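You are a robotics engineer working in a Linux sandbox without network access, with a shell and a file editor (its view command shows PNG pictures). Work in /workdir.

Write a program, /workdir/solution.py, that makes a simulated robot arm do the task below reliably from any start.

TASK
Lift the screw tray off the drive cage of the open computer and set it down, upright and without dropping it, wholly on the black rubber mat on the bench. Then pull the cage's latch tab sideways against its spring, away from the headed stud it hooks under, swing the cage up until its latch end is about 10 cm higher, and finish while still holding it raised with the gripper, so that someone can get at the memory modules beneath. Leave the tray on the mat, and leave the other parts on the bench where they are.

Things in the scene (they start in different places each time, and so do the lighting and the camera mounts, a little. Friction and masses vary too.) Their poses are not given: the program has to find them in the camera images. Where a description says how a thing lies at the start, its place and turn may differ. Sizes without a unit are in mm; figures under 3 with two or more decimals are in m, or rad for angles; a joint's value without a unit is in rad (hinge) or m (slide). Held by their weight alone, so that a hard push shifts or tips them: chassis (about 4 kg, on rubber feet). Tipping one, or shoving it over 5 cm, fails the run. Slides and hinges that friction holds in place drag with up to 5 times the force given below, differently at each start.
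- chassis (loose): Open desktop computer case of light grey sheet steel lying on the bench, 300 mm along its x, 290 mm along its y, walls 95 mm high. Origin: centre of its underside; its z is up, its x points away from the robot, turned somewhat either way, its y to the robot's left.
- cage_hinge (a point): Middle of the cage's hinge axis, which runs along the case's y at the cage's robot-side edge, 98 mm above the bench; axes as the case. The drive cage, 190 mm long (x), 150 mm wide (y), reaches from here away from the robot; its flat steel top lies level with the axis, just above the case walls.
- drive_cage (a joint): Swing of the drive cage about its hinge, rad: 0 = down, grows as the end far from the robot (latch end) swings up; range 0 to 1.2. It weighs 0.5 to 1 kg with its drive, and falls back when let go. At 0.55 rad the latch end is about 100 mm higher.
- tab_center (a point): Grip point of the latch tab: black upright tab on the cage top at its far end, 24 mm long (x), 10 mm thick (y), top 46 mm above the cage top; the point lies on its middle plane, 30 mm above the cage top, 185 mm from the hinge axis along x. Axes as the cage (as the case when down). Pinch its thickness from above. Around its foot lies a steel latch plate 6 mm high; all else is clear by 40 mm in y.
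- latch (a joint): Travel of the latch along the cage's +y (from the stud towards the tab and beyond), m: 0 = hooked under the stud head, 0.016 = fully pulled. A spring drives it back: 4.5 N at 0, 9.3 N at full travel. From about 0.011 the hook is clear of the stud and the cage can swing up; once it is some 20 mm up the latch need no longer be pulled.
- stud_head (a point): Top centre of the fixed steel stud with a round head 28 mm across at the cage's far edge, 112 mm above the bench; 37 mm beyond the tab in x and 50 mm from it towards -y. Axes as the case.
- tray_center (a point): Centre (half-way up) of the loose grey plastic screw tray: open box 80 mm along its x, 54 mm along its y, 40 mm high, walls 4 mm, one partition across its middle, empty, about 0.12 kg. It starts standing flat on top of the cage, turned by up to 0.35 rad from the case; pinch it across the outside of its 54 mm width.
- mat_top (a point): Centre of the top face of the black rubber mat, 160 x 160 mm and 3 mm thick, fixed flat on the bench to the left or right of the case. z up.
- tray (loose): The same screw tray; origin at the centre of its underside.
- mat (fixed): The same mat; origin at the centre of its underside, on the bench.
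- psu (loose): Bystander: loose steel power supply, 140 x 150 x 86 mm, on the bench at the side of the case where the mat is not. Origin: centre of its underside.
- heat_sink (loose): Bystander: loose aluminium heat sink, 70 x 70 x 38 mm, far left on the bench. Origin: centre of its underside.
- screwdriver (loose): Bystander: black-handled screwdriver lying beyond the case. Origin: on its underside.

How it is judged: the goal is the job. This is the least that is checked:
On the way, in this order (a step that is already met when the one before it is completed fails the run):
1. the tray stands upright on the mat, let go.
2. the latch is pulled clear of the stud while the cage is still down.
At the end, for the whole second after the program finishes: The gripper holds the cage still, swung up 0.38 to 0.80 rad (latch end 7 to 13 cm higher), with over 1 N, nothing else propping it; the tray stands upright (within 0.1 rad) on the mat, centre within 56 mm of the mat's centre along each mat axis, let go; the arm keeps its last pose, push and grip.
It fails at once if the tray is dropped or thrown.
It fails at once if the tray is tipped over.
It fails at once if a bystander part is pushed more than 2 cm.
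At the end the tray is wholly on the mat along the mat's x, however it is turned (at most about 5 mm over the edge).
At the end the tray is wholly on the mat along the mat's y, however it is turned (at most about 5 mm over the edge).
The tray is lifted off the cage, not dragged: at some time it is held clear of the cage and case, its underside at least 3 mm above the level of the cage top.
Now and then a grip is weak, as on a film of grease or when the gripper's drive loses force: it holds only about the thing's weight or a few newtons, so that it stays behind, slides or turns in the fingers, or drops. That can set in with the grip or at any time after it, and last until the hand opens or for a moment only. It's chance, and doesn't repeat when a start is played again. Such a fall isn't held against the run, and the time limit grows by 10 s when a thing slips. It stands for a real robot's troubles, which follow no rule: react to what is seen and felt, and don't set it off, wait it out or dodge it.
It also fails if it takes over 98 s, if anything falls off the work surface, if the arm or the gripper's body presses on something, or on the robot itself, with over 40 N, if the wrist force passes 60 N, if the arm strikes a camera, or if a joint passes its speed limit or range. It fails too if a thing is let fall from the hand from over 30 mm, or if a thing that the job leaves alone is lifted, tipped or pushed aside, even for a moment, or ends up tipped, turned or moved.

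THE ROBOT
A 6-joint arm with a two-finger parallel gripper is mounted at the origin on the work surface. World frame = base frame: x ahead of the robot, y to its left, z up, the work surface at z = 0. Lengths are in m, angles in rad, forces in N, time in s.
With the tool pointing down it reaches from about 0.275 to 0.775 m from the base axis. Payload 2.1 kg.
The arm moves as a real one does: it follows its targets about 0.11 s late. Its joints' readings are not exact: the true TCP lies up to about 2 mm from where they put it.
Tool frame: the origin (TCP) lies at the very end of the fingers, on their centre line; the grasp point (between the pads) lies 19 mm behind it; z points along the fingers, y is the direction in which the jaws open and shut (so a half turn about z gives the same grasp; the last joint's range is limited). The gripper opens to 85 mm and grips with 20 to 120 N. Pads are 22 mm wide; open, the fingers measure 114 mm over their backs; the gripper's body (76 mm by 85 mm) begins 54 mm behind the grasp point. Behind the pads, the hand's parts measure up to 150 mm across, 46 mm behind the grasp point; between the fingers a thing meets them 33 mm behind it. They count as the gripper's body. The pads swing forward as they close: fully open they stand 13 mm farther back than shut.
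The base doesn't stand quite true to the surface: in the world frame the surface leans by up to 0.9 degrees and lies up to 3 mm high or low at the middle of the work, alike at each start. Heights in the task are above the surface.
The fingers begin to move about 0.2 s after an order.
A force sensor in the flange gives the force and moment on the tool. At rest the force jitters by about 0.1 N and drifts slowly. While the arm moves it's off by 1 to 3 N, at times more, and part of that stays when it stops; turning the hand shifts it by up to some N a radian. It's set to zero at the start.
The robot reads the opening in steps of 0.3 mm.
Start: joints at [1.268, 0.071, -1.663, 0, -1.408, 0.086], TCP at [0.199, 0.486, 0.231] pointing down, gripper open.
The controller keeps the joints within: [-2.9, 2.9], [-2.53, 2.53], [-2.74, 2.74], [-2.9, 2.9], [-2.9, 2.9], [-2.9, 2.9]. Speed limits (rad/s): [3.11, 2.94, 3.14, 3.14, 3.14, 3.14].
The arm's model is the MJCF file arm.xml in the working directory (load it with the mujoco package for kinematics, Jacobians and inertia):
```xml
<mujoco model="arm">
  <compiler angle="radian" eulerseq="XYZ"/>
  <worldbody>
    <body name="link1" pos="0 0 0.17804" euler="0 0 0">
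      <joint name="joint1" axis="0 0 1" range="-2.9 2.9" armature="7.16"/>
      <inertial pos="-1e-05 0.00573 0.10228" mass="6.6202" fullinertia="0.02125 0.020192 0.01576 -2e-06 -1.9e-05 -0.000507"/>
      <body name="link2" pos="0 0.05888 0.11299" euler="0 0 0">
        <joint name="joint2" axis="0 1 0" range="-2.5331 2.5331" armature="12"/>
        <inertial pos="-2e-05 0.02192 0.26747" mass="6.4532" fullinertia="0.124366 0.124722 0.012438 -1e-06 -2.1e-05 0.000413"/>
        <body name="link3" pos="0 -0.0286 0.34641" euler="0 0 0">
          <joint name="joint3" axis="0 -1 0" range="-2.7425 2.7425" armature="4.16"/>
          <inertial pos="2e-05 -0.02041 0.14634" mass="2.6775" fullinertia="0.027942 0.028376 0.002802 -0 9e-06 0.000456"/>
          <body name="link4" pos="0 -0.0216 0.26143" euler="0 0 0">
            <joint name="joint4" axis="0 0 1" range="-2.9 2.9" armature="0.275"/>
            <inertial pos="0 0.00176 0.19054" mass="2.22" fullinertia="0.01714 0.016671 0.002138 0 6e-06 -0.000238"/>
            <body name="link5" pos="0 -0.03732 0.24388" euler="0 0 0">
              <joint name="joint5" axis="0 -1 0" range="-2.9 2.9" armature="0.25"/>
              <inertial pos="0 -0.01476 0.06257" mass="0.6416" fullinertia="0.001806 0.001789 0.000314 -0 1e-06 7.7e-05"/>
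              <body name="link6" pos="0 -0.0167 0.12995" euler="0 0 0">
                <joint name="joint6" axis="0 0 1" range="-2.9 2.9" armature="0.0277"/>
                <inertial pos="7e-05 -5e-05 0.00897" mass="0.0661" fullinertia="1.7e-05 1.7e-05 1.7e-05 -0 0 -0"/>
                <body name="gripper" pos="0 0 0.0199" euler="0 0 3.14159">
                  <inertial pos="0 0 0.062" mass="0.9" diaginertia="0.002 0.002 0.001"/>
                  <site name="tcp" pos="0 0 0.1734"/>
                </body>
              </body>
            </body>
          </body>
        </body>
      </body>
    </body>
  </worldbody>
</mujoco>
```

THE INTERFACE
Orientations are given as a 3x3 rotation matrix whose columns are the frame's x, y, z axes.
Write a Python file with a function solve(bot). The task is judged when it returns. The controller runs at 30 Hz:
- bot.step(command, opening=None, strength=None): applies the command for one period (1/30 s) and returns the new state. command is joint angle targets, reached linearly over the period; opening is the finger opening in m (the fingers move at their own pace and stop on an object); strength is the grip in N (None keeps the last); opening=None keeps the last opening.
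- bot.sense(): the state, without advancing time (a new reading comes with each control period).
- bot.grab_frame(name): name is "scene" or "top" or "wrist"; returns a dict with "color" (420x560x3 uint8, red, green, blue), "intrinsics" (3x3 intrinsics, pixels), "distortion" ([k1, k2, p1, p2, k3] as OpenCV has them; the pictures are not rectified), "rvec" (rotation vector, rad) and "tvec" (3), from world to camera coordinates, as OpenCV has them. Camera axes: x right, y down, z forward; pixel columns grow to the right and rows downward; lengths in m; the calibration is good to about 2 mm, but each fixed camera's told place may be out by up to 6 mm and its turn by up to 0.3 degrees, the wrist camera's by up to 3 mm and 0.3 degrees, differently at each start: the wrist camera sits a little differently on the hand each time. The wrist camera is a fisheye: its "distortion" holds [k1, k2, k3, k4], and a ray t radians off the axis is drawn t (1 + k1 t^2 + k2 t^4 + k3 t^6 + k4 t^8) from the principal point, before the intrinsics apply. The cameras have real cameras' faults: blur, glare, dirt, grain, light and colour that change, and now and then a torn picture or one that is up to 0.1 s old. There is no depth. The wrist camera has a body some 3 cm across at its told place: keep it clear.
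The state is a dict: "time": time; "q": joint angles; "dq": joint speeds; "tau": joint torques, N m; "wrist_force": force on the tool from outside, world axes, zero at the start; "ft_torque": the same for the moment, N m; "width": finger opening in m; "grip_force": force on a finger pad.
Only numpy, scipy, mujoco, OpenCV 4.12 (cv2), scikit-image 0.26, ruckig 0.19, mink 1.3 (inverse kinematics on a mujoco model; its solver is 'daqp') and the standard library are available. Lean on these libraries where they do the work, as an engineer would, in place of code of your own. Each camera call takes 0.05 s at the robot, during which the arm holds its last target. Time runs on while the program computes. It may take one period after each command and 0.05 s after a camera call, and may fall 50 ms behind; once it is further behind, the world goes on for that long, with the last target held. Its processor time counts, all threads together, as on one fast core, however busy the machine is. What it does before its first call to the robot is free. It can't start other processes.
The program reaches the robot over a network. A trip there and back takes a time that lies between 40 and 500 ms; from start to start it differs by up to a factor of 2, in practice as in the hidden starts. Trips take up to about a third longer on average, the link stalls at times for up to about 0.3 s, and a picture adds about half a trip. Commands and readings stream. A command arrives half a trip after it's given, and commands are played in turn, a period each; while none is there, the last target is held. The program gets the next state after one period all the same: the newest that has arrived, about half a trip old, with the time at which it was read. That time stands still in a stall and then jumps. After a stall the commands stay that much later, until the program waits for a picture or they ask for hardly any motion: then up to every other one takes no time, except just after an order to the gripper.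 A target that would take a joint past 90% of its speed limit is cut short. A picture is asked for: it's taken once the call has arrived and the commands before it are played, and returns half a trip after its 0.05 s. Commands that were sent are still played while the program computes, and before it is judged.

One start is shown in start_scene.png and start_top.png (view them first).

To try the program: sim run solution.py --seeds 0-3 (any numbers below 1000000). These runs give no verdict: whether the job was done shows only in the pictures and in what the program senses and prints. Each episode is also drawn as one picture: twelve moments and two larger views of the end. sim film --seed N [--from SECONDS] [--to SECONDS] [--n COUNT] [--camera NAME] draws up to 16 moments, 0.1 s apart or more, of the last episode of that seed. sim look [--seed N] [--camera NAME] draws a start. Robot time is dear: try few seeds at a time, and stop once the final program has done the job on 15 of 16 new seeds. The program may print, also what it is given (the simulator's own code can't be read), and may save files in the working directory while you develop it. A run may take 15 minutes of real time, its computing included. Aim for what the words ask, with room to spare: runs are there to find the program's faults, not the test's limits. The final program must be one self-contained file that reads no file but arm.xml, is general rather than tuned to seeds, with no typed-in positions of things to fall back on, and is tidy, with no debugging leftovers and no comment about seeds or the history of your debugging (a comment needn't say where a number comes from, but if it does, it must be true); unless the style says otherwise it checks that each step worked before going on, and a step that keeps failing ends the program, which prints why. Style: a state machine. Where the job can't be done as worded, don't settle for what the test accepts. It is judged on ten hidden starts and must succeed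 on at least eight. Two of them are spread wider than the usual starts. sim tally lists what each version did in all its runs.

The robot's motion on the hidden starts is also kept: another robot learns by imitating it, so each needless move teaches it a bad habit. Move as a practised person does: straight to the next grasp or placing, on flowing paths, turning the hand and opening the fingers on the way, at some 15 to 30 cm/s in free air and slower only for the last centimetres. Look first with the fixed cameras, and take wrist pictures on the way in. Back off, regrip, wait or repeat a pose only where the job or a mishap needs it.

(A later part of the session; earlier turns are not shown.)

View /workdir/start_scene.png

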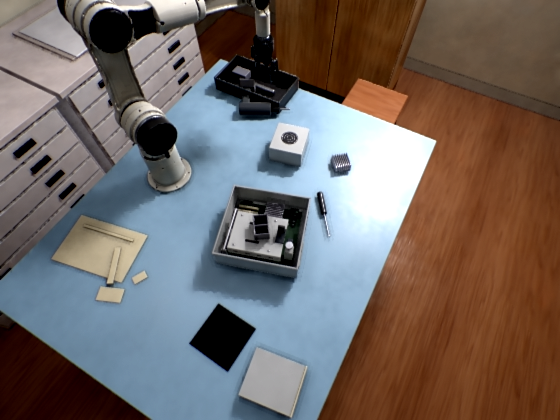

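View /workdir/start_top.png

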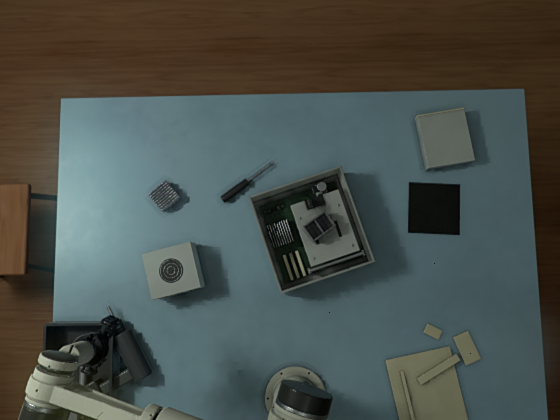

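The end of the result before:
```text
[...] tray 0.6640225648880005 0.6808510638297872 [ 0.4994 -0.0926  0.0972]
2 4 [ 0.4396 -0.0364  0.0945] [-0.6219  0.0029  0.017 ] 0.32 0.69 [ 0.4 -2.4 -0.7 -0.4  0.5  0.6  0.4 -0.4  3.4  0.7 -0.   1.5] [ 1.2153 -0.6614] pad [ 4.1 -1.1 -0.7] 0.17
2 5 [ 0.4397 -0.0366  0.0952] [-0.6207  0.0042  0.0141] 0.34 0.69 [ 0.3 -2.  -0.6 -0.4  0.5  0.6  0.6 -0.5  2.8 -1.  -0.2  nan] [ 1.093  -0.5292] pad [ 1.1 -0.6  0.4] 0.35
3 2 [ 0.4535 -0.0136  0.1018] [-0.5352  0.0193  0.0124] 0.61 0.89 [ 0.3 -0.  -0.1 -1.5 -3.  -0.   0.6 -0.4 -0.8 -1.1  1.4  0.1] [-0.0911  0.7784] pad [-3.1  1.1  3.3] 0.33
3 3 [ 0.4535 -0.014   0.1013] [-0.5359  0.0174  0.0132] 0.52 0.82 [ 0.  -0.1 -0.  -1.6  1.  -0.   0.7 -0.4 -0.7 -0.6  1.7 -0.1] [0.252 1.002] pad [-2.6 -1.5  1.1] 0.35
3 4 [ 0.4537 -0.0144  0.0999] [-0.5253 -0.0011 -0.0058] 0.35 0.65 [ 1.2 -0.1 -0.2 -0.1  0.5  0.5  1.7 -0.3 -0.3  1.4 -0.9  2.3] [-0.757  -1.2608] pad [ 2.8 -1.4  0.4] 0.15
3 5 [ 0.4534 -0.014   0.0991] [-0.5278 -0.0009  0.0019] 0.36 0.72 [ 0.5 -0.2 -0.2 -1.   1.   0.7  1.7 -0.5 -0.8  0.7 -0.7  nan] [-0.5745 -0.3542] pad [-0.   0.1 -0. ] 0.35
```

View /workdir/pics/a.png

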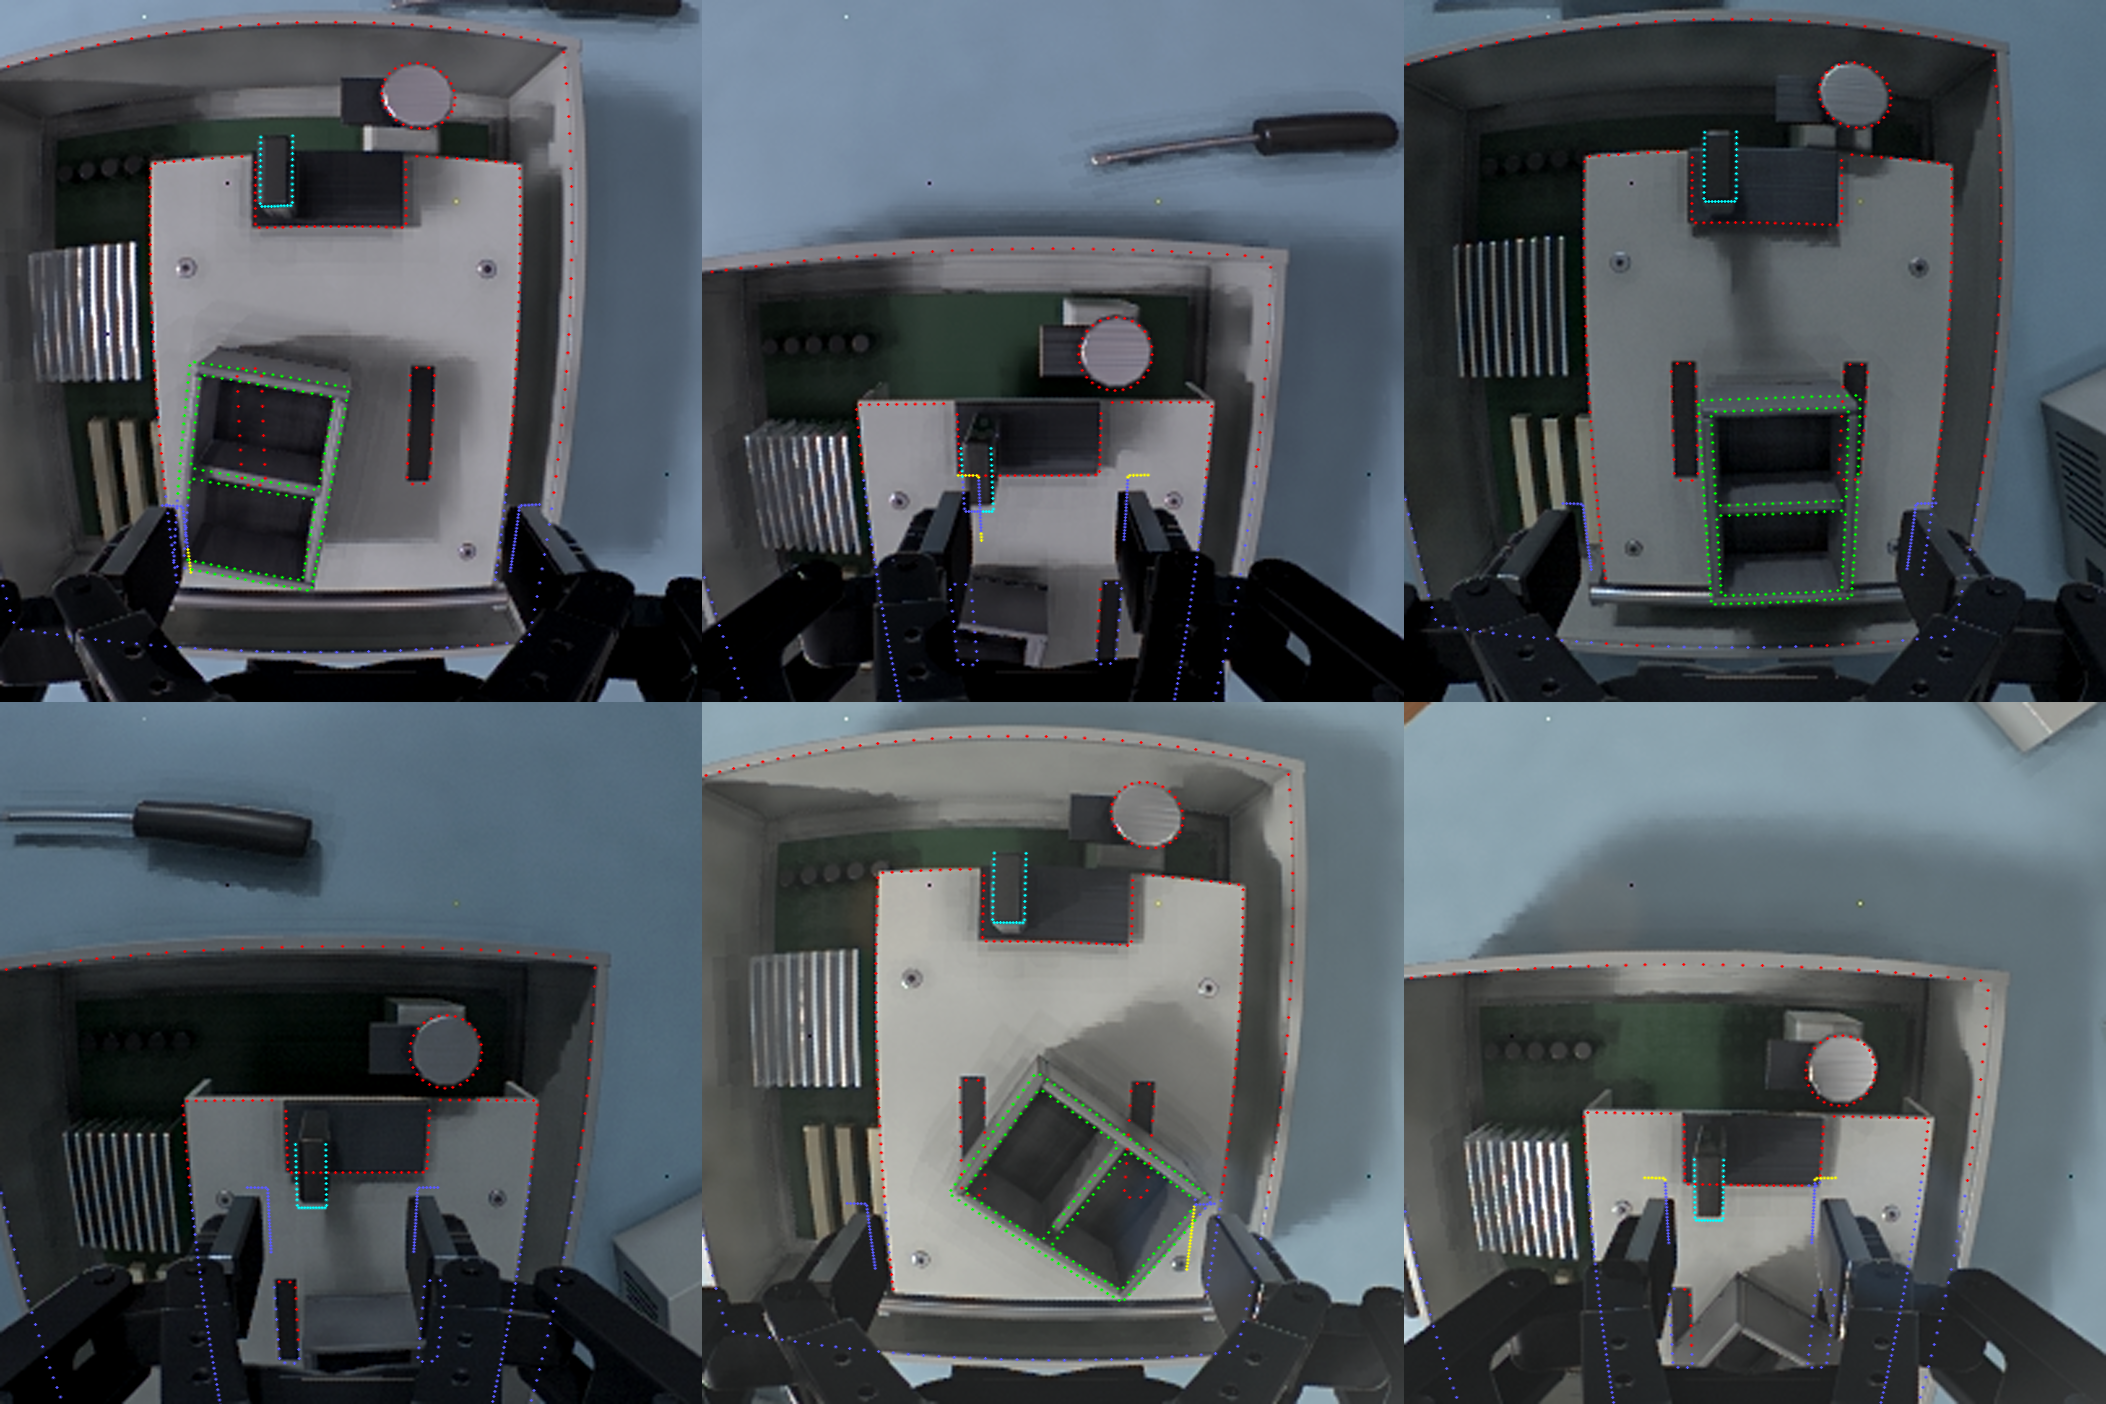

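```bash
cd /workdir; sed -i 's/TAB_HEIGHT = 0.185, 0.019/TAB_HEIGHT = 0.185, 0.020/; s/(0.198, 0.031), (0.170, 0.031), (0.170, -0.027), (0.198, -0.027)\], 0.004/(0.198, 0.032), (0.170, 0.032), (0.170, -0.026), (0.198, -0.026)], 0.005/; s/z, 1, 0.001)/z, -1, 0.001)/' dev/vision.py
sed -i 's/,\.031,/,.032,/g; s/-\.027/-.026/g; s/,\.024,/,.025,/g; s/,\.014,/,.015,/g' dev/t2.py; python dev/t2.py
```

View /workdir/pics/a.png

```text
['L', 'R', 'far', 'pL', 'pR', 'pN', 'rimF', 'rimL', 'rimR', 'tabL', 'tabR', 'tabN']
0 2 [0.4362 0.0121 0.1022] [-0.1012  0.0191  0.0172] 0.61 0.83 [ 0.3  0.1 -0.3 -0.1  0.2  0.1  0.3 -0.6  3.9 -2.5  1.  -0.1] [ 0.6294 -0.3305] pad [-0.8  0.3 -0.7] 1.00
0 3 [0.4363 0.0115 0.1017] [-0.0989  0.0158  0.0169] 0.48 0.81 [ 0.1 -0.2 -0.  -0.1  0.3 -0.1  0.5 -0.3  3.3 -1.7  1.  -0.3] [ 0.7873 -0.5218] pad [-1.4 -0.2  1.1] 0.87
tray 0.6449432969093323 0.5953757225433526 [0.5184 0.0326 0.0991]
0 4 [0.4357 0.0118 0.0996] [-0.0957  0.0022  0.0137] 0.30 0.67 [ 0.1 -0.5 -0.6 -0.2  0.1  0.3  0.9 -0.4  nan -1.4 -0.4  2.1] [ 1.3652 -0.5702] pad [-0.3  0.5 -0.6] 1.00
0 5 [0.4358 0.0119 0.0996] [-0.0947  0.0022  0.0127] 0.31 0.73 [ 0.  -0.2 -0.7 -0.1  0.1  0.3  0.6 -0.7  4.1 -0.3  0.3  nan] [ 1.1801 -0.6639] pad [-0.5 -0.6 -0.2] 0.60
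1 2 [ 0.4139 -0.1185  0.0999] [0.0959 0.0095 0.0115] 0.64 0.90 [ 0.3  0.1 -0.3 -0.7  0.8 -0.2  0.5 -0.4 -0.3  0.8  0.4 -0.1] [ 0.6979 -0.6492] pad [-2.4 -1.9  0.1] 0.90
1 3 [ 0.4141 -0.1189  0.0998] [0.0966 0.0094 0.0125] 0.57 0.86 [ 0.3  0.1 -0.2 -0.5  0.6 -1.2  0.6 -0.3 -0.6  0.7  1.2 -0.4] [ 0.3732 -1.0167] pad [-3.8 -0.3  4.4] 0.81
tray 0.6637980937957764 0.6288659793814433 [ 0.4828 -0.115   0.1   ]
1 4 [ 0.4139 -0.1189  0.0986] [ 0.1023 -0.0008  0.0042] 0.38 0.76 [ 0.5  0.1 -1.  -0.2  0.4  0.4  1.1 -0.4 -0.5  1.3  0.   1.5] [ 0.7182 -1.4659] pad [-1.5 -1.6  0.1] 1.00
1 5 [ 0.4138 -0.1189  0.0983] [ 0.1029 -0.0002  0.0063] 0.36 0.71 [ 0.1  0.1 -0.8 -0.1  0.5 -3.6  1.3 -0.5 -0.6  1.   0.8  1.5] [ 0.7263 -1.1896] pad [-1.4  0.1 -0.6] 0.62
2 2 [ 0.4395 -0.0386  0.1005] [-0.622   0.0211  0.0097] 0.59 0.88 [ 0.2  0.  -0.  -0.5  0.6  0.2  0.6 -0.4 -0.1 -0.2  0.8 -0.3] [ 0.4888 -0.3964] pad [-6.  -1.4  7.3] 0.81
2 3 [ 0.4395 -0.0387  0.1002] [-0.6221  0.0189  0.0094] 0.51 0.88 [ 0.   0.   0.  -0.3  0.6  0.1  0.7 -0.4 -0.6  0.   0.9 -0.1] [ 0.5102 -0.4799] pad [-3.3  1.1  1.8] 0.92
tray 0.662936270236969 0.6702127659574468 [ 0.4995 -0.0927  0.0972]
2 4 [ 0.4395 -0.0389  0.097 ] [-0.6151  0.0005  0.0035] 0.31 0.74 [ 0.1 -0.2  0.   0.2  0.7  0.6  1.4 -0.6 -0.8  1.6 -0.9  1.6] [ 0.6154 -0.701 ] pad [-2.4  1.   0.4] 0.94
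2 5 [ 0.4395 -0.0387  0.0976] [-0.6152  0.0025  0.0041] 0.32 0.76 [ 0.  -0.   0.   0.   0.6  0.6  1.3 -0.5 -0.9 -0.2 -1.   nan] [ 0.6617 -0.4262] pad [-1.9 -0.6 -0.8] 0.62
3 2 [ 0.4534 -0.0136  0.1018] [-0.5356  0.0188  0.0125] 0.61 0.90 [ 0.3  0.  -0.2 -0.6  0.4  0.   0.6 -0.4 -0.8 -0.1  0.5  0.1] [-0.0731 -0.0902] pad [-4.7 -0.4  4.2] 0.79
3 3 [ 0.4535 -0.014   0.1011] [-0.5368  0.0151  0.0131] 0.51 0.86 [ 0.  -0.  -0.  -0.8  0.1 -0.   1.  -0.4 -0.7  0.3  0.8 -0. ] [0.2716 0.1569] pad [-2.4  1.3 -0.1] 0.92
3 4 [ 0.4535 -0.0148  0.099 ] [-0.5275 -0.0015  0.0029] 0.33 0.68 [ 0.2  0.1 -0.1 -0.   0.1  0.1  2.  -0.5 -0.2  1.2 -0.8  2. ] [-0.5885 -1.4107] pad [-1.9  1.4 -0.8] 1.00
3 5 [ 0.4535 -0.0143  0.099 ] [-0.5283 -0.0009  0.0044] 0.35 0.73 [ 0.3  0.1 -0.  -0.2  0.3  0.3  1.9 -0.6 -0.7 -2.7 -1.2  nan] [-0.049  -0.6117] pad [-1.8  0.1 -0.8] 0.62
```

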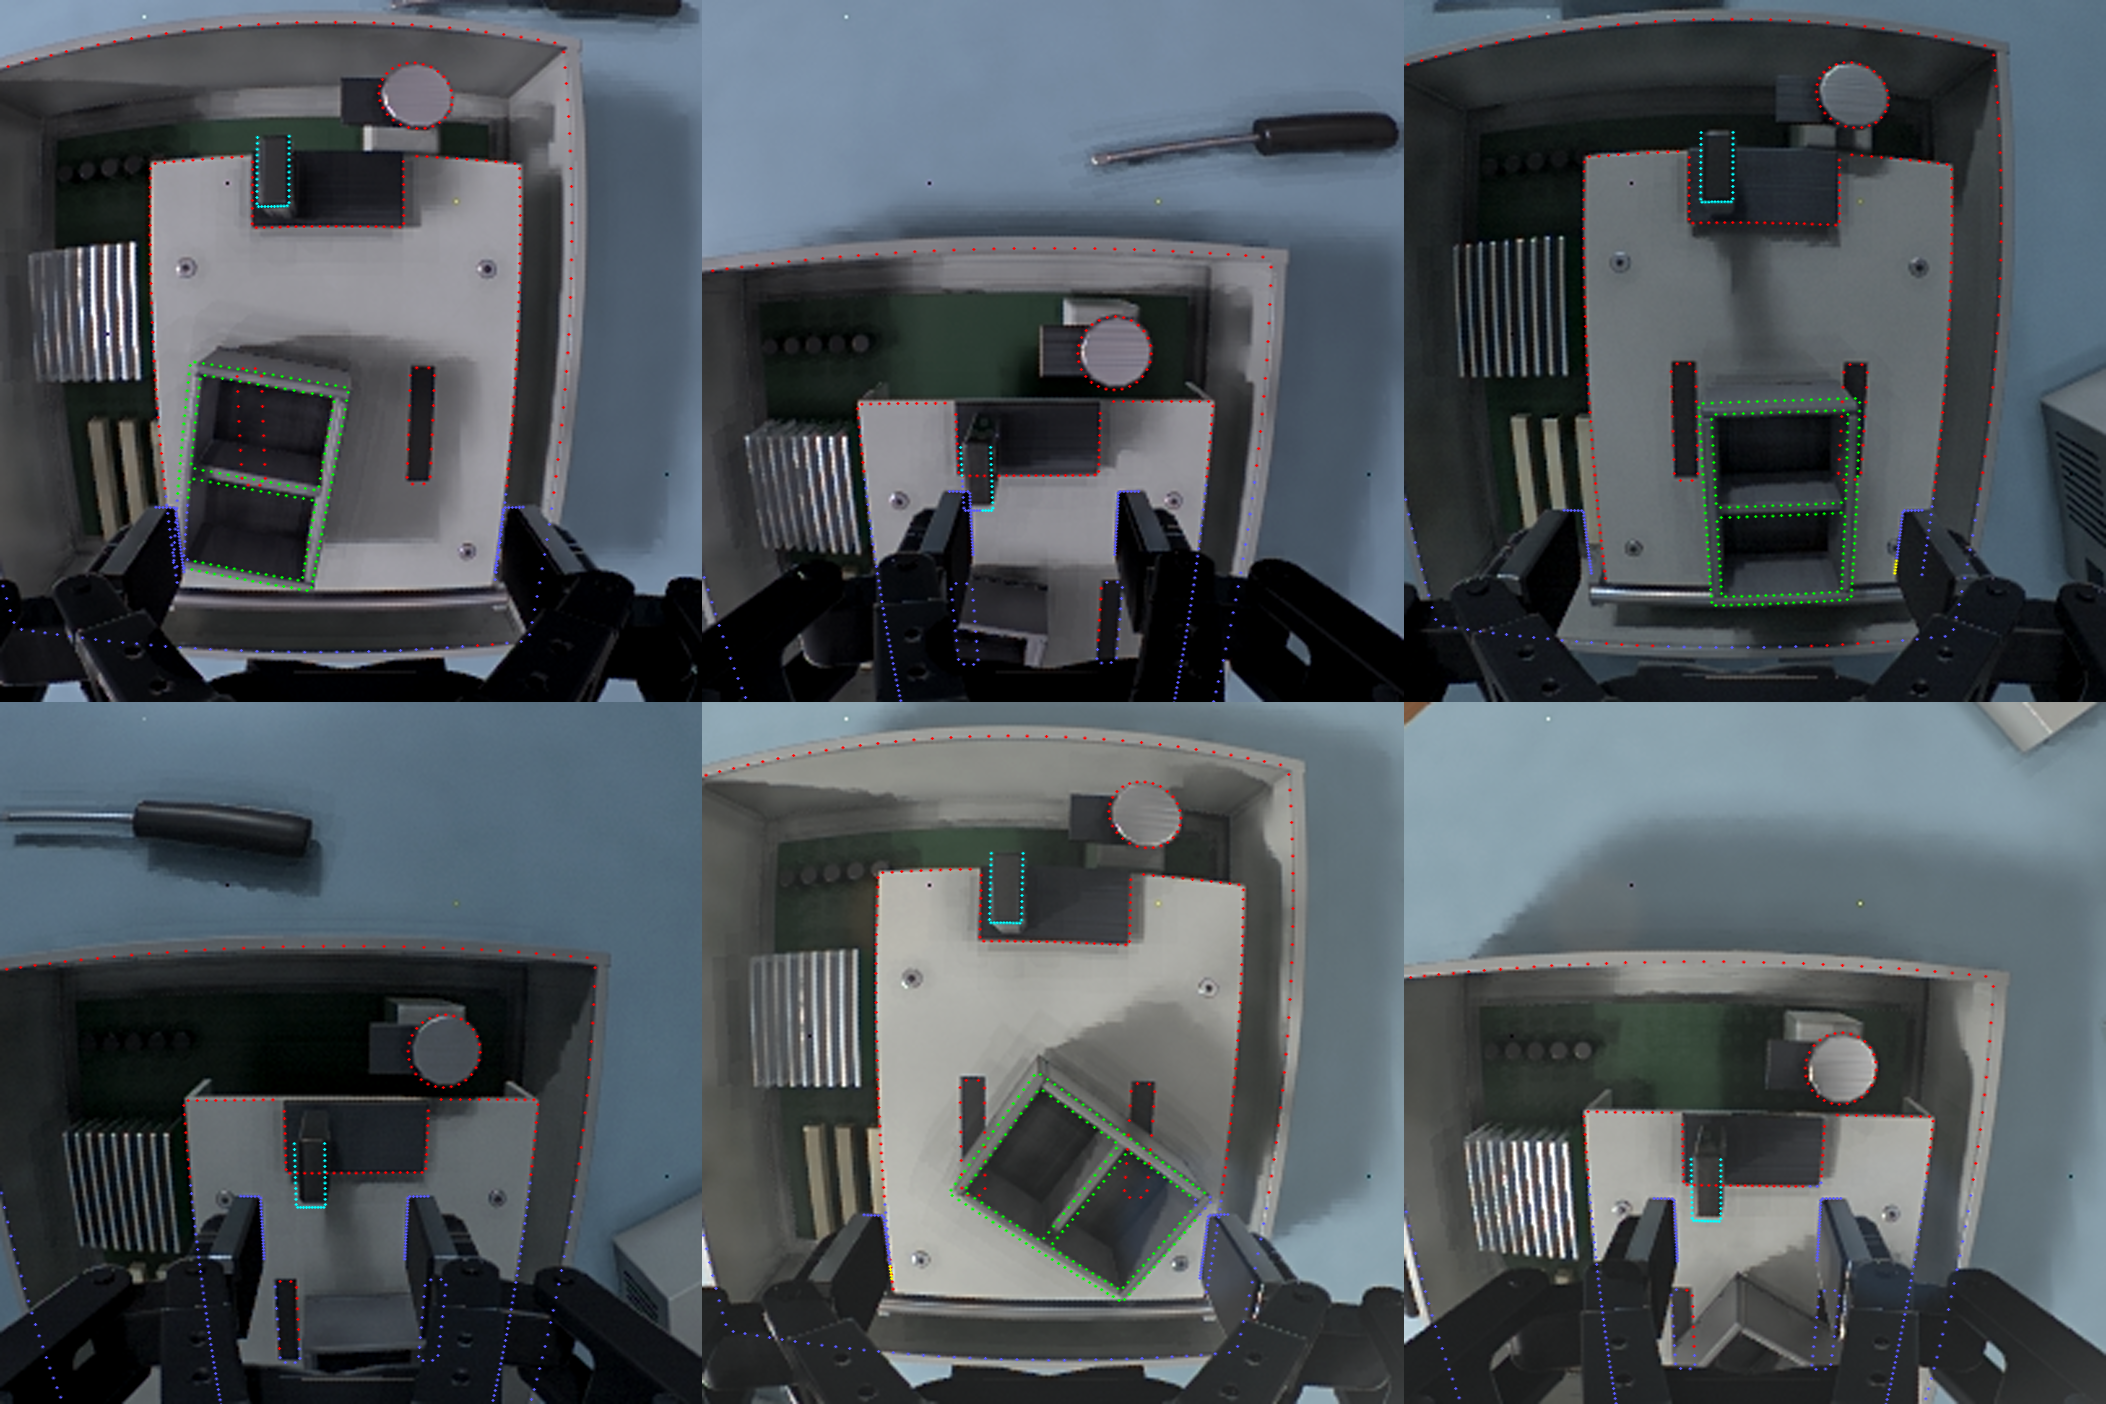

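```bash
cd /workdir; cat > dev/control.py <<'E'


# ---------------------------------------------------------------- finding things
def find_case(view):
    """Hinge frame anywhere in the arm's reach, from a fixed camera; None if unconvincing."""
    to_hinge = Pose.of(-CASE_CENTRE)
    middle = np.array([np.mean(REACH), 0, CAGE_HEIGHT])
    case, score = view.search(placed(COMPUTER_EDGES, to_hinge), middle, 0.28, np.arange(-1.2, 1.21, 0.06), 0.005)
    hinge, support = view.refine(COMPUTER_EDGES, case @ to_hinge, FLAT_SPREAD, (3, 2))
    return hinge if score > 0.45 and support > 0.6 else None


def find_mat(view, hinge):
    """Centre of the mat's top anywhere in reach beside the case; None if unconvincing."""
    def allowed(p):
        return (gap_to_case(hinge, p) > 0.05) & (np.linalg.norm(p, axis=-1) < REACH[1] + 0.05)

    middle = np.array([np.mean(REACH), 0, MAT_HEIGHT])
    mat, score = view.search(MAT_EDGES, middle, 0.6, np.arange(0, np.pi / 2, 0.1), 0.007, allowed)
    mat, support = view.refine(MAT_EDGES, mat, FLAT_SPREAD, (3, 2))
    return mat if score > 0.6 and support > 0.7 else None


def find_tray(view, near, radius, allowed=None):
    """The tray standing upright at the height of near (None if unconvincing), and the match's score."""
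    tray, score = view.search(TRAY_EDGES, near, radius, np.arange(0, np.pi, 0.1), 0.002, allowed)
    if score < TRAY_SCORE:
        return None, score
    return view.refine(TRAY_EDGES, tray, FLAT_SPREAD, (2, 2))[0], score


def sight_cage(view, hinge, radius):
    """Hinge frame and the cage's swing from a close wrist picture; None if unconvincing."""
    def edges_at(start, angle):
        def edges(d):
            pose = start.nudged(d)
            return np.vstack([placed(CASE_EDGES, pose), placed(CAGE_EDGES, swung(pose, angle + d[6]))])
        return edges

    to_hinge = Pose.of(-CASE_CENTRE)
    level = Pose.of(hinge.p, hinge.yaw)
    case, _ = view.search(placed(COMPUTER_EDGES, to_hinge), level(CASE_CENTRE), radius,
                          hinge.yaw + np.arange(-0.06, 0.061, 0.02), 0.003)
    start = case @ to_hinge
    fits = []
    for angle, freedom in ((0.0, 1e-4), (ON_STUD_ANGLE, 0.02)):
        d, support = view.fit(edges_at(start, angle), [0.005, 0.005, 0.003, 0.003, 0.003, 0.02, freedom])
        fits.append((support, start.nudged(d), angle + d[6]))
    down, up = fits
    support, hinge, angle = up if up[2] > ON_STUD_ANGLE / 2 and up[0] > down[0] else down
    return (hinge, angle) if support > 0.5 else None


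def sight_pads(view):
    """Where the pads seem to be less where they are (tool axes): the wrist camera's mounting error."""
    d, support = view.fit(lambda d: placed(pad_edges(view.width), view.hand @ Pose.of(d)),
                          [0.002, 0.002, 0.001], (6, 3, 2), masked=False)
    return d if support > 0.7 and np.abs(d).max() < 0.006 else None


def sight_held_tray(view, expected):
    """The tray between the fingers, which may have slid down from the expected pose; None if not seen."""
    fits = [view.refine(TRAY_EDGES, expected.shifted(-slide * UP), [0.004, 0.002, 0.004, 0.003, 0.05, 0.01])
            for slide in (0.0, 0.008, 0.016, 0.024)]
    tray, support = max(fits, key=lambda fit: fit[1])
    return tray if support > 0.4 else None


# ---------------------------------------------------------------- moving
class Arm:
    """Streams tool paths and gripper orders to the robot."""

    def __init__(self, bot):
        self.bot = bot
        model = mujoco.MjModel.from_xml_path("arm.xml")
        self.planned, self.measured = mink.Configuration(model), mink.Configuration(model)
        self.task = mink.FrameTask("tcp", "site", position_cost=1.0, orientation_cost=0.5)
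        self.limits = [mink.ConfigurationLimit(model, min_distance_from_limits=0.03)]
        self.state = bot.sense()
        self.forces = deque([self.state["wrist_force"]], maxlen=4)
        self.planned.update(self.state["q"])
        self.target = self.tcp(self.planned)
        self.order = {}

    @staticmethod
    def tcp(configuration):
        frame = configuration.get_transform_frame_to_world("tcp", "site")
        return Pose(frame.translation(), frame.rotation().as_matrix())

    @property
    def position(self):
        self.measured.update(self.state["q"])
        return self.tcp(self.measured).p

    @property
    def force(self):
        return np.mean(self.forces, axis=0)

    @property
    def width(self):
        return self.state["width"]

    def grip(self, opening, strength=None):
        """Order the fingers along with the next command."""
        self.order = {"opening": opening, "strength": strength}

    def step(self, pose=None):
        if pose is not None:
            self.task.set_target(mink.SE3.from_rotation_and_translation(mink.SO3.from_matrix(pose.R), pose.p))
            for _ in range(2):
                velocity = mink.solve_ik(self.planned, [self.task], PERIOD, "daqp", 1e-5, limits=self.limits)
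                self.planned.integrate_inplace(velocity, PERIOD)
            self.target = pose
        self.state = self.bot.step(self.planned.q.copy(), **self.order)
        self.order = {}
        self.forces.append(self.state["wrist_force"])

    def wait(self, seconds, until=lambda: False):
        """Hold still; True as soon as the condition is met."""
        for _ in range(round(seconds / PERIOD)):
            if until():
                return True
            self.step()
        return until()

    def settle(self):
        """Hold until the readings show the arm at rest at its target."""
        self.wait(1.2, lambda: np.linalg.norm(self.position - self.target.p) < 0.003
                  and np.abs(self.state["dq"]).max() < 0.01)

    def follow(self, pose_at, length, speed, acceleration, abort=None, during=None):
        """Run through pose_at(0..1), jerk-limited. If abort() fires, brake on the path and return False."""
        otg, wish, now = ruckig.Ruckig(1, PERIOD), ruckig.InputParameter(1), ruckig.OutputParameter(1)
        length = max(length, 1e-4)
        wish.current_position, wish.target_position = [0.0], [length]
        wish.max_velocity, wish.max_acceleration, wish.max_jerk = [speed], [acceleration], [6 * acceleration]
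        aborted, result = False, ruckig.Result.Working
        while result == ruckig.Result.Working:
            result = otg.update(wish, now)
            now.pass_to_input(wish)
            pose = pose_at(np.clip(now.new_position[0] / length, 0, 1))
            if during:
                during(pose)
            self.step(pose)
            if not aborted and abort and abort():
                aborted = True
                wish.control_interface = ruckig.ControlInterface.Velocity
                wish.max_acceleration, wish.max_jerk = [2.0], [30.0]
        return not aborted

    def move(self, goal, via=(), speed=TRAVEL_SPEED, acceleration=0.7, abort=None, during=None):
        """Flow to goal along the spline that has the via points as its control polygon, turning on the way."""
        polygon = np.array([self.target.p, *via, goal.p])
        degree = min(3, len(polygon) - 1)
        knots = np.r_[[0] * degree, np.linspace(0, 1, len(polygon) - degree + 1), [1] * degree]
        points = BSpline(knots, polygon, degree)(np.linspace(0, 1, 400))
        run = np.r_[0, np.cumsum(np.linalg.norm(np.diff(points, axis=0), axis=1))]
        start = self.target.R
        turn = Rotation.from_matrix(goal.R @ start.T).as_rotvec()

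        def pose_at(u):
            p = np.array([np.interp(u * run[-1], run, axis) for axis in points.T])
            return Pose(p, Rotation.from_rotvec(turn * u * u * (3 - 2 * u)).as_matrix() @ start)

        length = max(run[-1], 0.22 * np.linalg.norm(turn))
        return self.follow(pose_at, length, speed, acceleration, abort, during)

    def close_on(self, width, strength):
        """Close the fingers; True if they come to bear firmly on something of this width."""
        self.grip(0.0, strength)
        self.step()
        self.wait(2.0, lambda: self.state["grip_force"] > 0.6 * strength or self.width < width - 0.006)
        return self.holds(width) and self.state["grip_force"] > 0.4 * strength

    def holds(self, width):
        return abs(self.width - width) < 0.005

    def look(self, camera):
        if camera != "wrist":
            return View(self.bot.grab_frame(camera))
        self.wait(0.2)  # the arm trails its target and a picture may be old
        frame = self.bot.grab_frame(camera)
        self.state = self.bot.sense()
        return View(frame, self.target, self.width)

    def bump_guard(self, limit):
        """A condition that fires when the wrist force has changed by more than limit from now."""
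        start = self.force
        return lambda: np.linalg.norm(self.force - start) > limit


def hand_down(p, yaw):
    return Pose.of(p, yaw) @ FINGERS_DOWN


# ---------------------------------------------------------------- the job
class State(Enum):
    SURVEY = auto()
    REACH_TRAY = auto()
    SIGHT_TRAY = auto()
    GRIP_TRAY = auto()
    CARRY_TRAY = auto()
    SET_TRAY_DOWN = auto()
    RECOVER_TRAY = auto()
    REACH_TAB = auto()
    SIGHT_TAB = auto()
    GRIP_TAB = auto()
    PULL_LATCH = auto()
    SWING_CAGE = auto()
    CONFIRM = auto()
    RECOVER_TAB = auto()
    DONE = auto()


class GiveUp(Exception):
    pass


class Job:
    """One method per state; each checks its own outcome and returns the next state."""

    def __init__(self, bot):
        self.arm = Arm(bot)
        self.state = State.SURVEY
        self.failures = Counter()
        self.hinge = self.mat = self.tray = None  # poses as last seen
        self.tray_in_hand = None
        self.tray_checked = False
        self.cage_angle = 0.0
        self.free_force = None  # the force reading with nothing in the hand
        self.pull = LATCH_PULL

    def run(self):
        try:
            while self.state is not State.DONE:
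                self.state = getattr(self, self.state.name.lower())()
            print("Done: the tray is on the mat and the cage is held up.")
        except GiveUp as reason:
            print(f"Gave up in {self.state.name}: {reason}.")

    def failed(self, why, then):
        self.failures[self.state] += 1
        if self.failures[self.state] >= ATTEMPTS:
            raise GiveUp(why)
        print(f"{self.arm.state['time']:.1f} s, {self.state.name}: {why}; going to {then.name}.")
        return then

    # ---- the tray
    def survey(self):
        view = self.arm.look(("top", "scene")[self.failures[State.SURVEY] % 2])
        self.hinge = find_case(view)
        if self.hinge is None:
            return self.failed("the case is not seen", State.SURVEY)
        self.mat = find_mat(view, self.hinge) or self.mat
        self.tray, _ = find_tray(view, self.hinge(CAGE_MIDDLE), 0.07)
        if self.mat is None or self.tray is None:
            return self.failed("the mat or the tray is not seen", State.SURVEY)
        return State.REACH_TRAY

    def over_tray(self, height, near_yaw):
        return hand_down(self.tray.p + height * UP, near_yaw + wrap(self.tray.yaw - near_yaw, np.pi))

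    def reach_tray(self):
        hover = self.over_tray(TRAY_HOVER, self.hinge.yaw)
        self.arm.grip(TRAY_OPENING)
        here = self.arm.target.p
        far = np.linalg.norm((hover.p - here)[:2]) > 0.06
        self.arm.move(hover, [self.at_safe_height(p) for p in (here, hover.p) if far and p[2] < self.safe_height])
        return State.SIGHT_TRAY

    @property
    def safe_height(self):
        """TCP height from which the empty hand clears the computer."""
        return self.hinge.p[2] + TAB_HOVER

    def at_safe_height(self, p):
        return np.array([p[0], p[1], max(p[2], self.safe_height + 0.02)])

    def sight_tray(self):
        view = self.arm.look("wrist")
        near = self.tray.p.copy()
        on_cage = gap_to_case(self.hinge, near) == 0
        seen = sight_cage(view, self.hinge, 0.025) if on_cage else None
        if seen:
            near[2] = seen[0](self.hinge.inverse()(near) * [1, 1, 0])[2]
            self.hinge = seen[0]
        tray, _ = find_tray(view, near, 0.03)
        if tray is None:
            return self.failed("the tray is not seen under the hand", State.RECOVER_TRAY)
        self.tray = Pose.of([*tray.p[:2], near[2] if seen else tray.p[2]], tray.yaw)
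        return State.GRIP_TRAY

    def grip_tray(self):
        grasp = self.over_tray(TRAY_GRIP_HEIGHT, self.arm.target.yaw)
        via = [grasp.p + height * UP for height in (0.06, 0.04)]
        if not self.arm.move(grasp, via, APPROACH_SPEED, 0.5, self.arm.bump_guard(BUMP_FORCE)):
            return self.failed("the hand bumped on the way down", State.RECOVER_TRAY)
        if not self.arm.close_on(TRAY_WIDTH, TRAY_STRENGTH):
            return self.failed("no firm grip on the tray", State.RECOVER_TRAY)
        self.tray_in_hand = grasp.inverse() @ self.tray
        return State.CARRY_TRAY

    def spot_on_mat(self):
        """The mat's centre, or a little off it where the case would crowd the hand."""
        away = (self.mat.p - self.hinge(CASE_CENTRE)) * [1, 1, 0]
        crowding = np.clip(0.115 - gap_to_case(self.hinge, self.mat.p), 0, 0.012)
        return self.mat.p + crowding * away / np.linalg.norm(away)

    def carry_tray(self):
        hover = hand_down(self.spot_on_mat() + (TRAY_GRIP_HEIGHT + MAT_HOVER) * UP, self.hinge.yaw)
        here = self.arm.target.p
        top = self.hinge.p[2] + CARRY_CLEARANCE + TRAY_GRIP_HEIGHT
        if gap_to_case(self.hinge, here + np.linspace(0, 1, 20)[:, None] * (hover.p - here)).min() > 0.07:
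            top = hover.p[2]
        rise, fall = np.r_[here[:2], top], np.r_[hover.p[:2], top]
        via = [(here + rise) / 2, rise, rise + 0.15 * (fall - rise), fall - 0.3 * (fall - rise), fall]
        if not self.arm.move(hover, via, abort=lambda: not self.arm.holds(TRAY_WIDTH)):
            return self.failed("the tray slipped out of the fingers", State.RECOVER_TRAY)
        return State.SET_TRAY_DOWN

    def set_tray_down(self):
        arm = self.arm
        view = arm.look("wrist")
        if not arm.holds(TRAY_WIDTH):
            return self.failed("the tray slipped out of the fingers", State.RECOVER_TRAY)
        mat, _ = view.search(MAT_EDGES, self.mat.p, 0.03, self.mat.yaw + np.array([-0.03, 0, 0.03]), 0.003)
        mat, support = view.refine(MAT_EDGES, mat, [0.005, 0.005, 0.005, 0.003, 0.003, 0.03])
        tray = sight_held_tray(view, arm.target @ self.tray_in_hand)
        if support < 0.6 or tray is None:
            return self.failed("the mat or the held tray is not seen", State.SET_TRAY_DOWN)
        self.mat = mat
        down = arm.target.shifted(self.spot_on_mat() - tray.p)
        arm.move(down, [down.p + 0.02 * UP], APPROACH_SPEED, 0.35)
        arm.settle()
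        self.tray = Pose.of(self.spot_on_mat(), tray.yaw)
        arm.grip(TRAY_OPENING)
        if not arm.wait(1.5, lambda: arm.width > TRAY_WIDTH + 0.006):
            raise GiveUp("the fingers do not open")
        self.tray_checked = False
        return State.REACH_TAB

    def recover_tray(self):
        raise GiveUp("todo")

    # ---- the cage
    def on_tab(self, height, angle, pull=0.0):
        """Hand pose square to the cage with the TCP this high above its top, on the tab's middle plane."""
        return swung(self.hinge, angle) @ Pose.of([TAB_X, TAB_Y + pull, height]) @ FINGERS_DOWN

    def reach_tab(self):
        hover = self.on_tab(TAB_HOVER, 0.0)
        here = self.arm.target.p
        rise = np.r_[here[:2], hover.p[2] + 0.01]

        def narrow_fingers(pose):
            if pose.p[2] > here[2] + TRAY_HEIGHT + 0.02:
                self.arm.grip(TAB_OPENING)

        via = [here + 0.06 * UP, rise, rise + 0.5 * (hover.p - rise) + 0.005 * UP]
        self.arm.move(hover, via, during=narrow_fingers)
        return State.SIGHT_TAB

    def tray_is_on_mat(self, view):
        tray, _ = find_tray(view, self.mat.p, 0.06)
        if tray is None:
            return False
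        corners = (self.mat.inverse() @ tray)(TRAY_EDGES[:, :3])
        return np.abs(corners[:, :2]).max() < MAT_HALF

    def sight_tab(self):
        view = self.arm.look("wrist")
        if not self.tray_checked:
            self.tray_checked = self.tray_is_on_mat(view) or any(
                self.tray_is_on_mat(self.arm.look(camera)) for camera in ("top", "scene"))
            if not self.tray_checked:
                return self.failed("the tray is not seen standing on the mat", State.RECOVER_TRAY)
        seen, pads = sight_cage(view, self.hinge, 0.012), sight_pads(view)
        if seen is None or pads is None:
            return self.failed("the cage or the pads are not seen clearly", State.SIGHT_TAB)
        self.hinge, self.cage_angle = seen[0].shifted(-view.hand.R @ pads), seen[1]
        return State.GRIP_TAB

    def grip_tab(self):
        arm = self.arm
        grasp = self.on_tab(TAB_GRIP_HEIGHT, self.cage_angle, TAB_BIAS)
        via = [self.on_tab(height, self.cage_angle, TAB_BIAS).p for height in (0.06, 0.04)]
        arm.wait(0.1)
        self.free_force = arm.force
        if not arm.move(grasp, via, APPROACH_SPEED, 0.5, arm.bump_guard(BUMP_FORCE)):
            return self.failed("the hand bumped on the way down", State.RECOVER_TAB)
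        if not arm.close_on(TAB_THICKNESS, TAB_STRENGTH):
            return self.failed("no firm grip on the tab", State.RECOVER_TAB)
        return State.PULL_LATCH

    def load(self):
        """Force on the hand in the cage's axes."""
        return (self.arm.force - self.free_force) @ (self.arm.target @ FINGERS_DOWN).R

    def pull_latch(self):
        arm = self.arm
        arm.move(self.on_tab(TAB_GRIP_HEIGHT, self.cage_angle, self.pull), speed=0.04, acceleration=0.25)
        arm.settle()
        if not arm.holds(TAB_THICKNESS) or -self.load()[1] < 3:
            return self.failed("the latch's spring is not felt", State.RECOVER_TAB)
        return State.SWING_CAGE

    def swing_cage(self):
        arm, start = self.arm, self.cage_angle

        def pose_at(u):
            return self.on_tab(TAB_GRIP_HEIGHT, start + u * (RAISED_ANGLE - start), self.pull)

        if not arm.follow(pose_at, TAB_X * (RAISED_ANGLE - start), 0.08, 0.12,
                          lambda: not arm.holds(TAB_THICKNESS) or np.linalg.norm(self.load()) > 30):
            return self.failed("the cage slipped or caught", State.RECOVER_TAB)
        return State.CONFIRM

    def confirm(self):
        self.arm.settle()
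        self.arm.look("wrist")
        self.arm.wait(0.3)
        return State.DONE

    def recover_tab(self):
        raise GiveUp("todo")


def solve(bot):
    Job(bot).run()
E
python - <<'E'
s=open('dev/vision.py').read()
s=s.replace('''from dataclasses import dataclass

import cv2
import numpy as np
''','''"""Move the screw tray from the drive cage to the mat, unlatch the cage and hold it swung up.

A state machine (class Job). Things are found by fitting edge models to pictures: first a
fixed camera's, then one wrist picture on the way in to each grasp or placing.
"""
from collections import Counter, deque
from dataclasses import dataclass
from enum import Enum, auto

import cv2
import mink
import mujoco
import numpy as np
import ruckig
from scipy.interpolate import BSpline
''')
s=s.replace('''UP = np.array([0.0, 0.0, 1.0])
''','''TAB_THICKNESS = 0.010
CAGE_MIDDLE = np.array([0.090, 0.0, 0.0])
ON_STUD_ANGLE = 0.06  # a cage that has fallen back may rest with its hook on top of the stud
REACH = (0.275, 0.775)
UP = np.array([0.0, 0.0, 1.0])

# ---------------------------------------------------------------- how the job is done (m, rad, N, s)
PERIOD = 1 / 30
TRAVEL_SPEED, APPROACH_SPEED = 0.28, 0.15
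TRAY_HOVER, TRAY_GRIP_HEIGHT = 0.080, 0.008  # TCP above the tray's underside
TRAY_OPENING, TRAY_STRENGTH = 0.074, 35
CARRY_CLEARANCE = 0.060  # tray's underside above the cage top
MAT_HOVER = 0.035  # tray's underside above the mat
TAB_HOVER, TAB_GRIP_HEIGHT = 0.070, 0.012  # TCP above the cage top
TAB_OPENING, TAB_STRENGTH = 0.034, 50
TAB_BIAS = 0.001  # the jaws close a little to the side on which the latch gives way
LATCH_PULL = 0.015
RAISED_ANGLE = 0.56
BUMP_FORCE = 12
ATTEMPTS = 4
TRAY_SCORE = 0.45
FLAT_SPREAD = [0.01, 0.01, 0.001, 0.002, 0.002, 0.05]  # prior of a fit that may slide and turn on a level surface
''')
s=s.replace('''def wrap(''','''FINGERS_DOWN = Pose.of(roll=np.pi)


def swung(hinge, angle):
    """The cage's frame when swung up by angle."""
    return hinge @ Pose.of(pitch=-angle)


def gap_to_case(hinge, points):
    """Horizontal distance from the case's walls; 0 inside them."""
    local = (hinge.inverse()(points) - CASE_CENTRE)[..., :2]
    return np.linalg.norm(np.maximum(np.abs(local) - CASE_HALF, 0), axis=-1)


def wrap(''')
s=s.replace("TRAY_EDGES = np","COMPUTER_EDGES = np.vstack([CAGE_EDGES, CASE_EDGES])\nTRAY_EDGES = np")
open('solution.py','w').write(s+open('dev/control.py').read())
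E
cat > dev/mk.py <<'E'
# builds dev/rec.py = solution + recorder (+ optional extra code)
import sys
s=open('/workdir/solution.py').read()
s+='''
import pickle,os,time
_solve=solve
class Rec:
    def __init__(s,bot): s.bot=bot;s.log=[];s.fr=[];s.job=None
    def sense(s): return s.bot.sense()
    def tamper(s,kw): return kw
    def step(s,q,**kw):
        r=s.bot.step(q,**s.tamper(kw));s.log.append((s.job.state.name,q,kw,r,s.job.arm.target.p,s.job.arm.target.R));return r
    def grab_frame(s,n):
        f=s.bot.grab_frame(n);j=s.job
        s.fr.append(dict(state=j.state.name,cam=n,f=f,s=s.bot.sense(),**{k:(v.p,v.R) for k,v in list(vars(j).items())+[('hand',j.arm.target)] if isinstance(v,Pose)}));return f
def solve(bot):
    r=Rec(bot);j=r.job=Job(r)
    try: j.run()
    finally:
        name='/workdir/data/r%d_%d.pkl'%(time.time()%1e5,os.getpid());print(name)
        pickle.dump(dict(log=r.log,fr=r.fr),open(name,'wb'))
'''
for x in sys.argv[1:]: s+=open(x).read()
open('/workdir/dev/rec.py','w').write(s)
E
python dev/mk.py; sim run dev/rec.py --seeds 0-1
```

```text
seed 0: ran (8.48 s, 0.3 s of it while the program computed)
  peaks (forces smoothed over 0.04 s; joint_speed as a share of its limit): {'wrist_N': 6.98, 'joint_speed': 0.21}
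  printed:
    6.9 s, CARRY_TRAY: the tray slipped out of the fingers; going to RECOVER_TRAY.
    Gave up in RECOVER_TRAY: todo.
    /workdir/data/r17774_8254.pkl
seed 1: ran (21.67 s, 0.42 s of it while the program computed)
  peaks (forces smoothed over 0.04 s; joint_speed as a share of its limit): {'wrist_N': 11.45, 'joint_speed': 0.23}
  printed:
    Done: the tray is on the mat and the cage is held up.
    /workdir/data/r17779_8255.pkl
seed 0 drawn, picture: /workdir/pics/film_18_0.png
seed 1 drawn, picture: /workdir/pics/film_18_1.png
2 run
```

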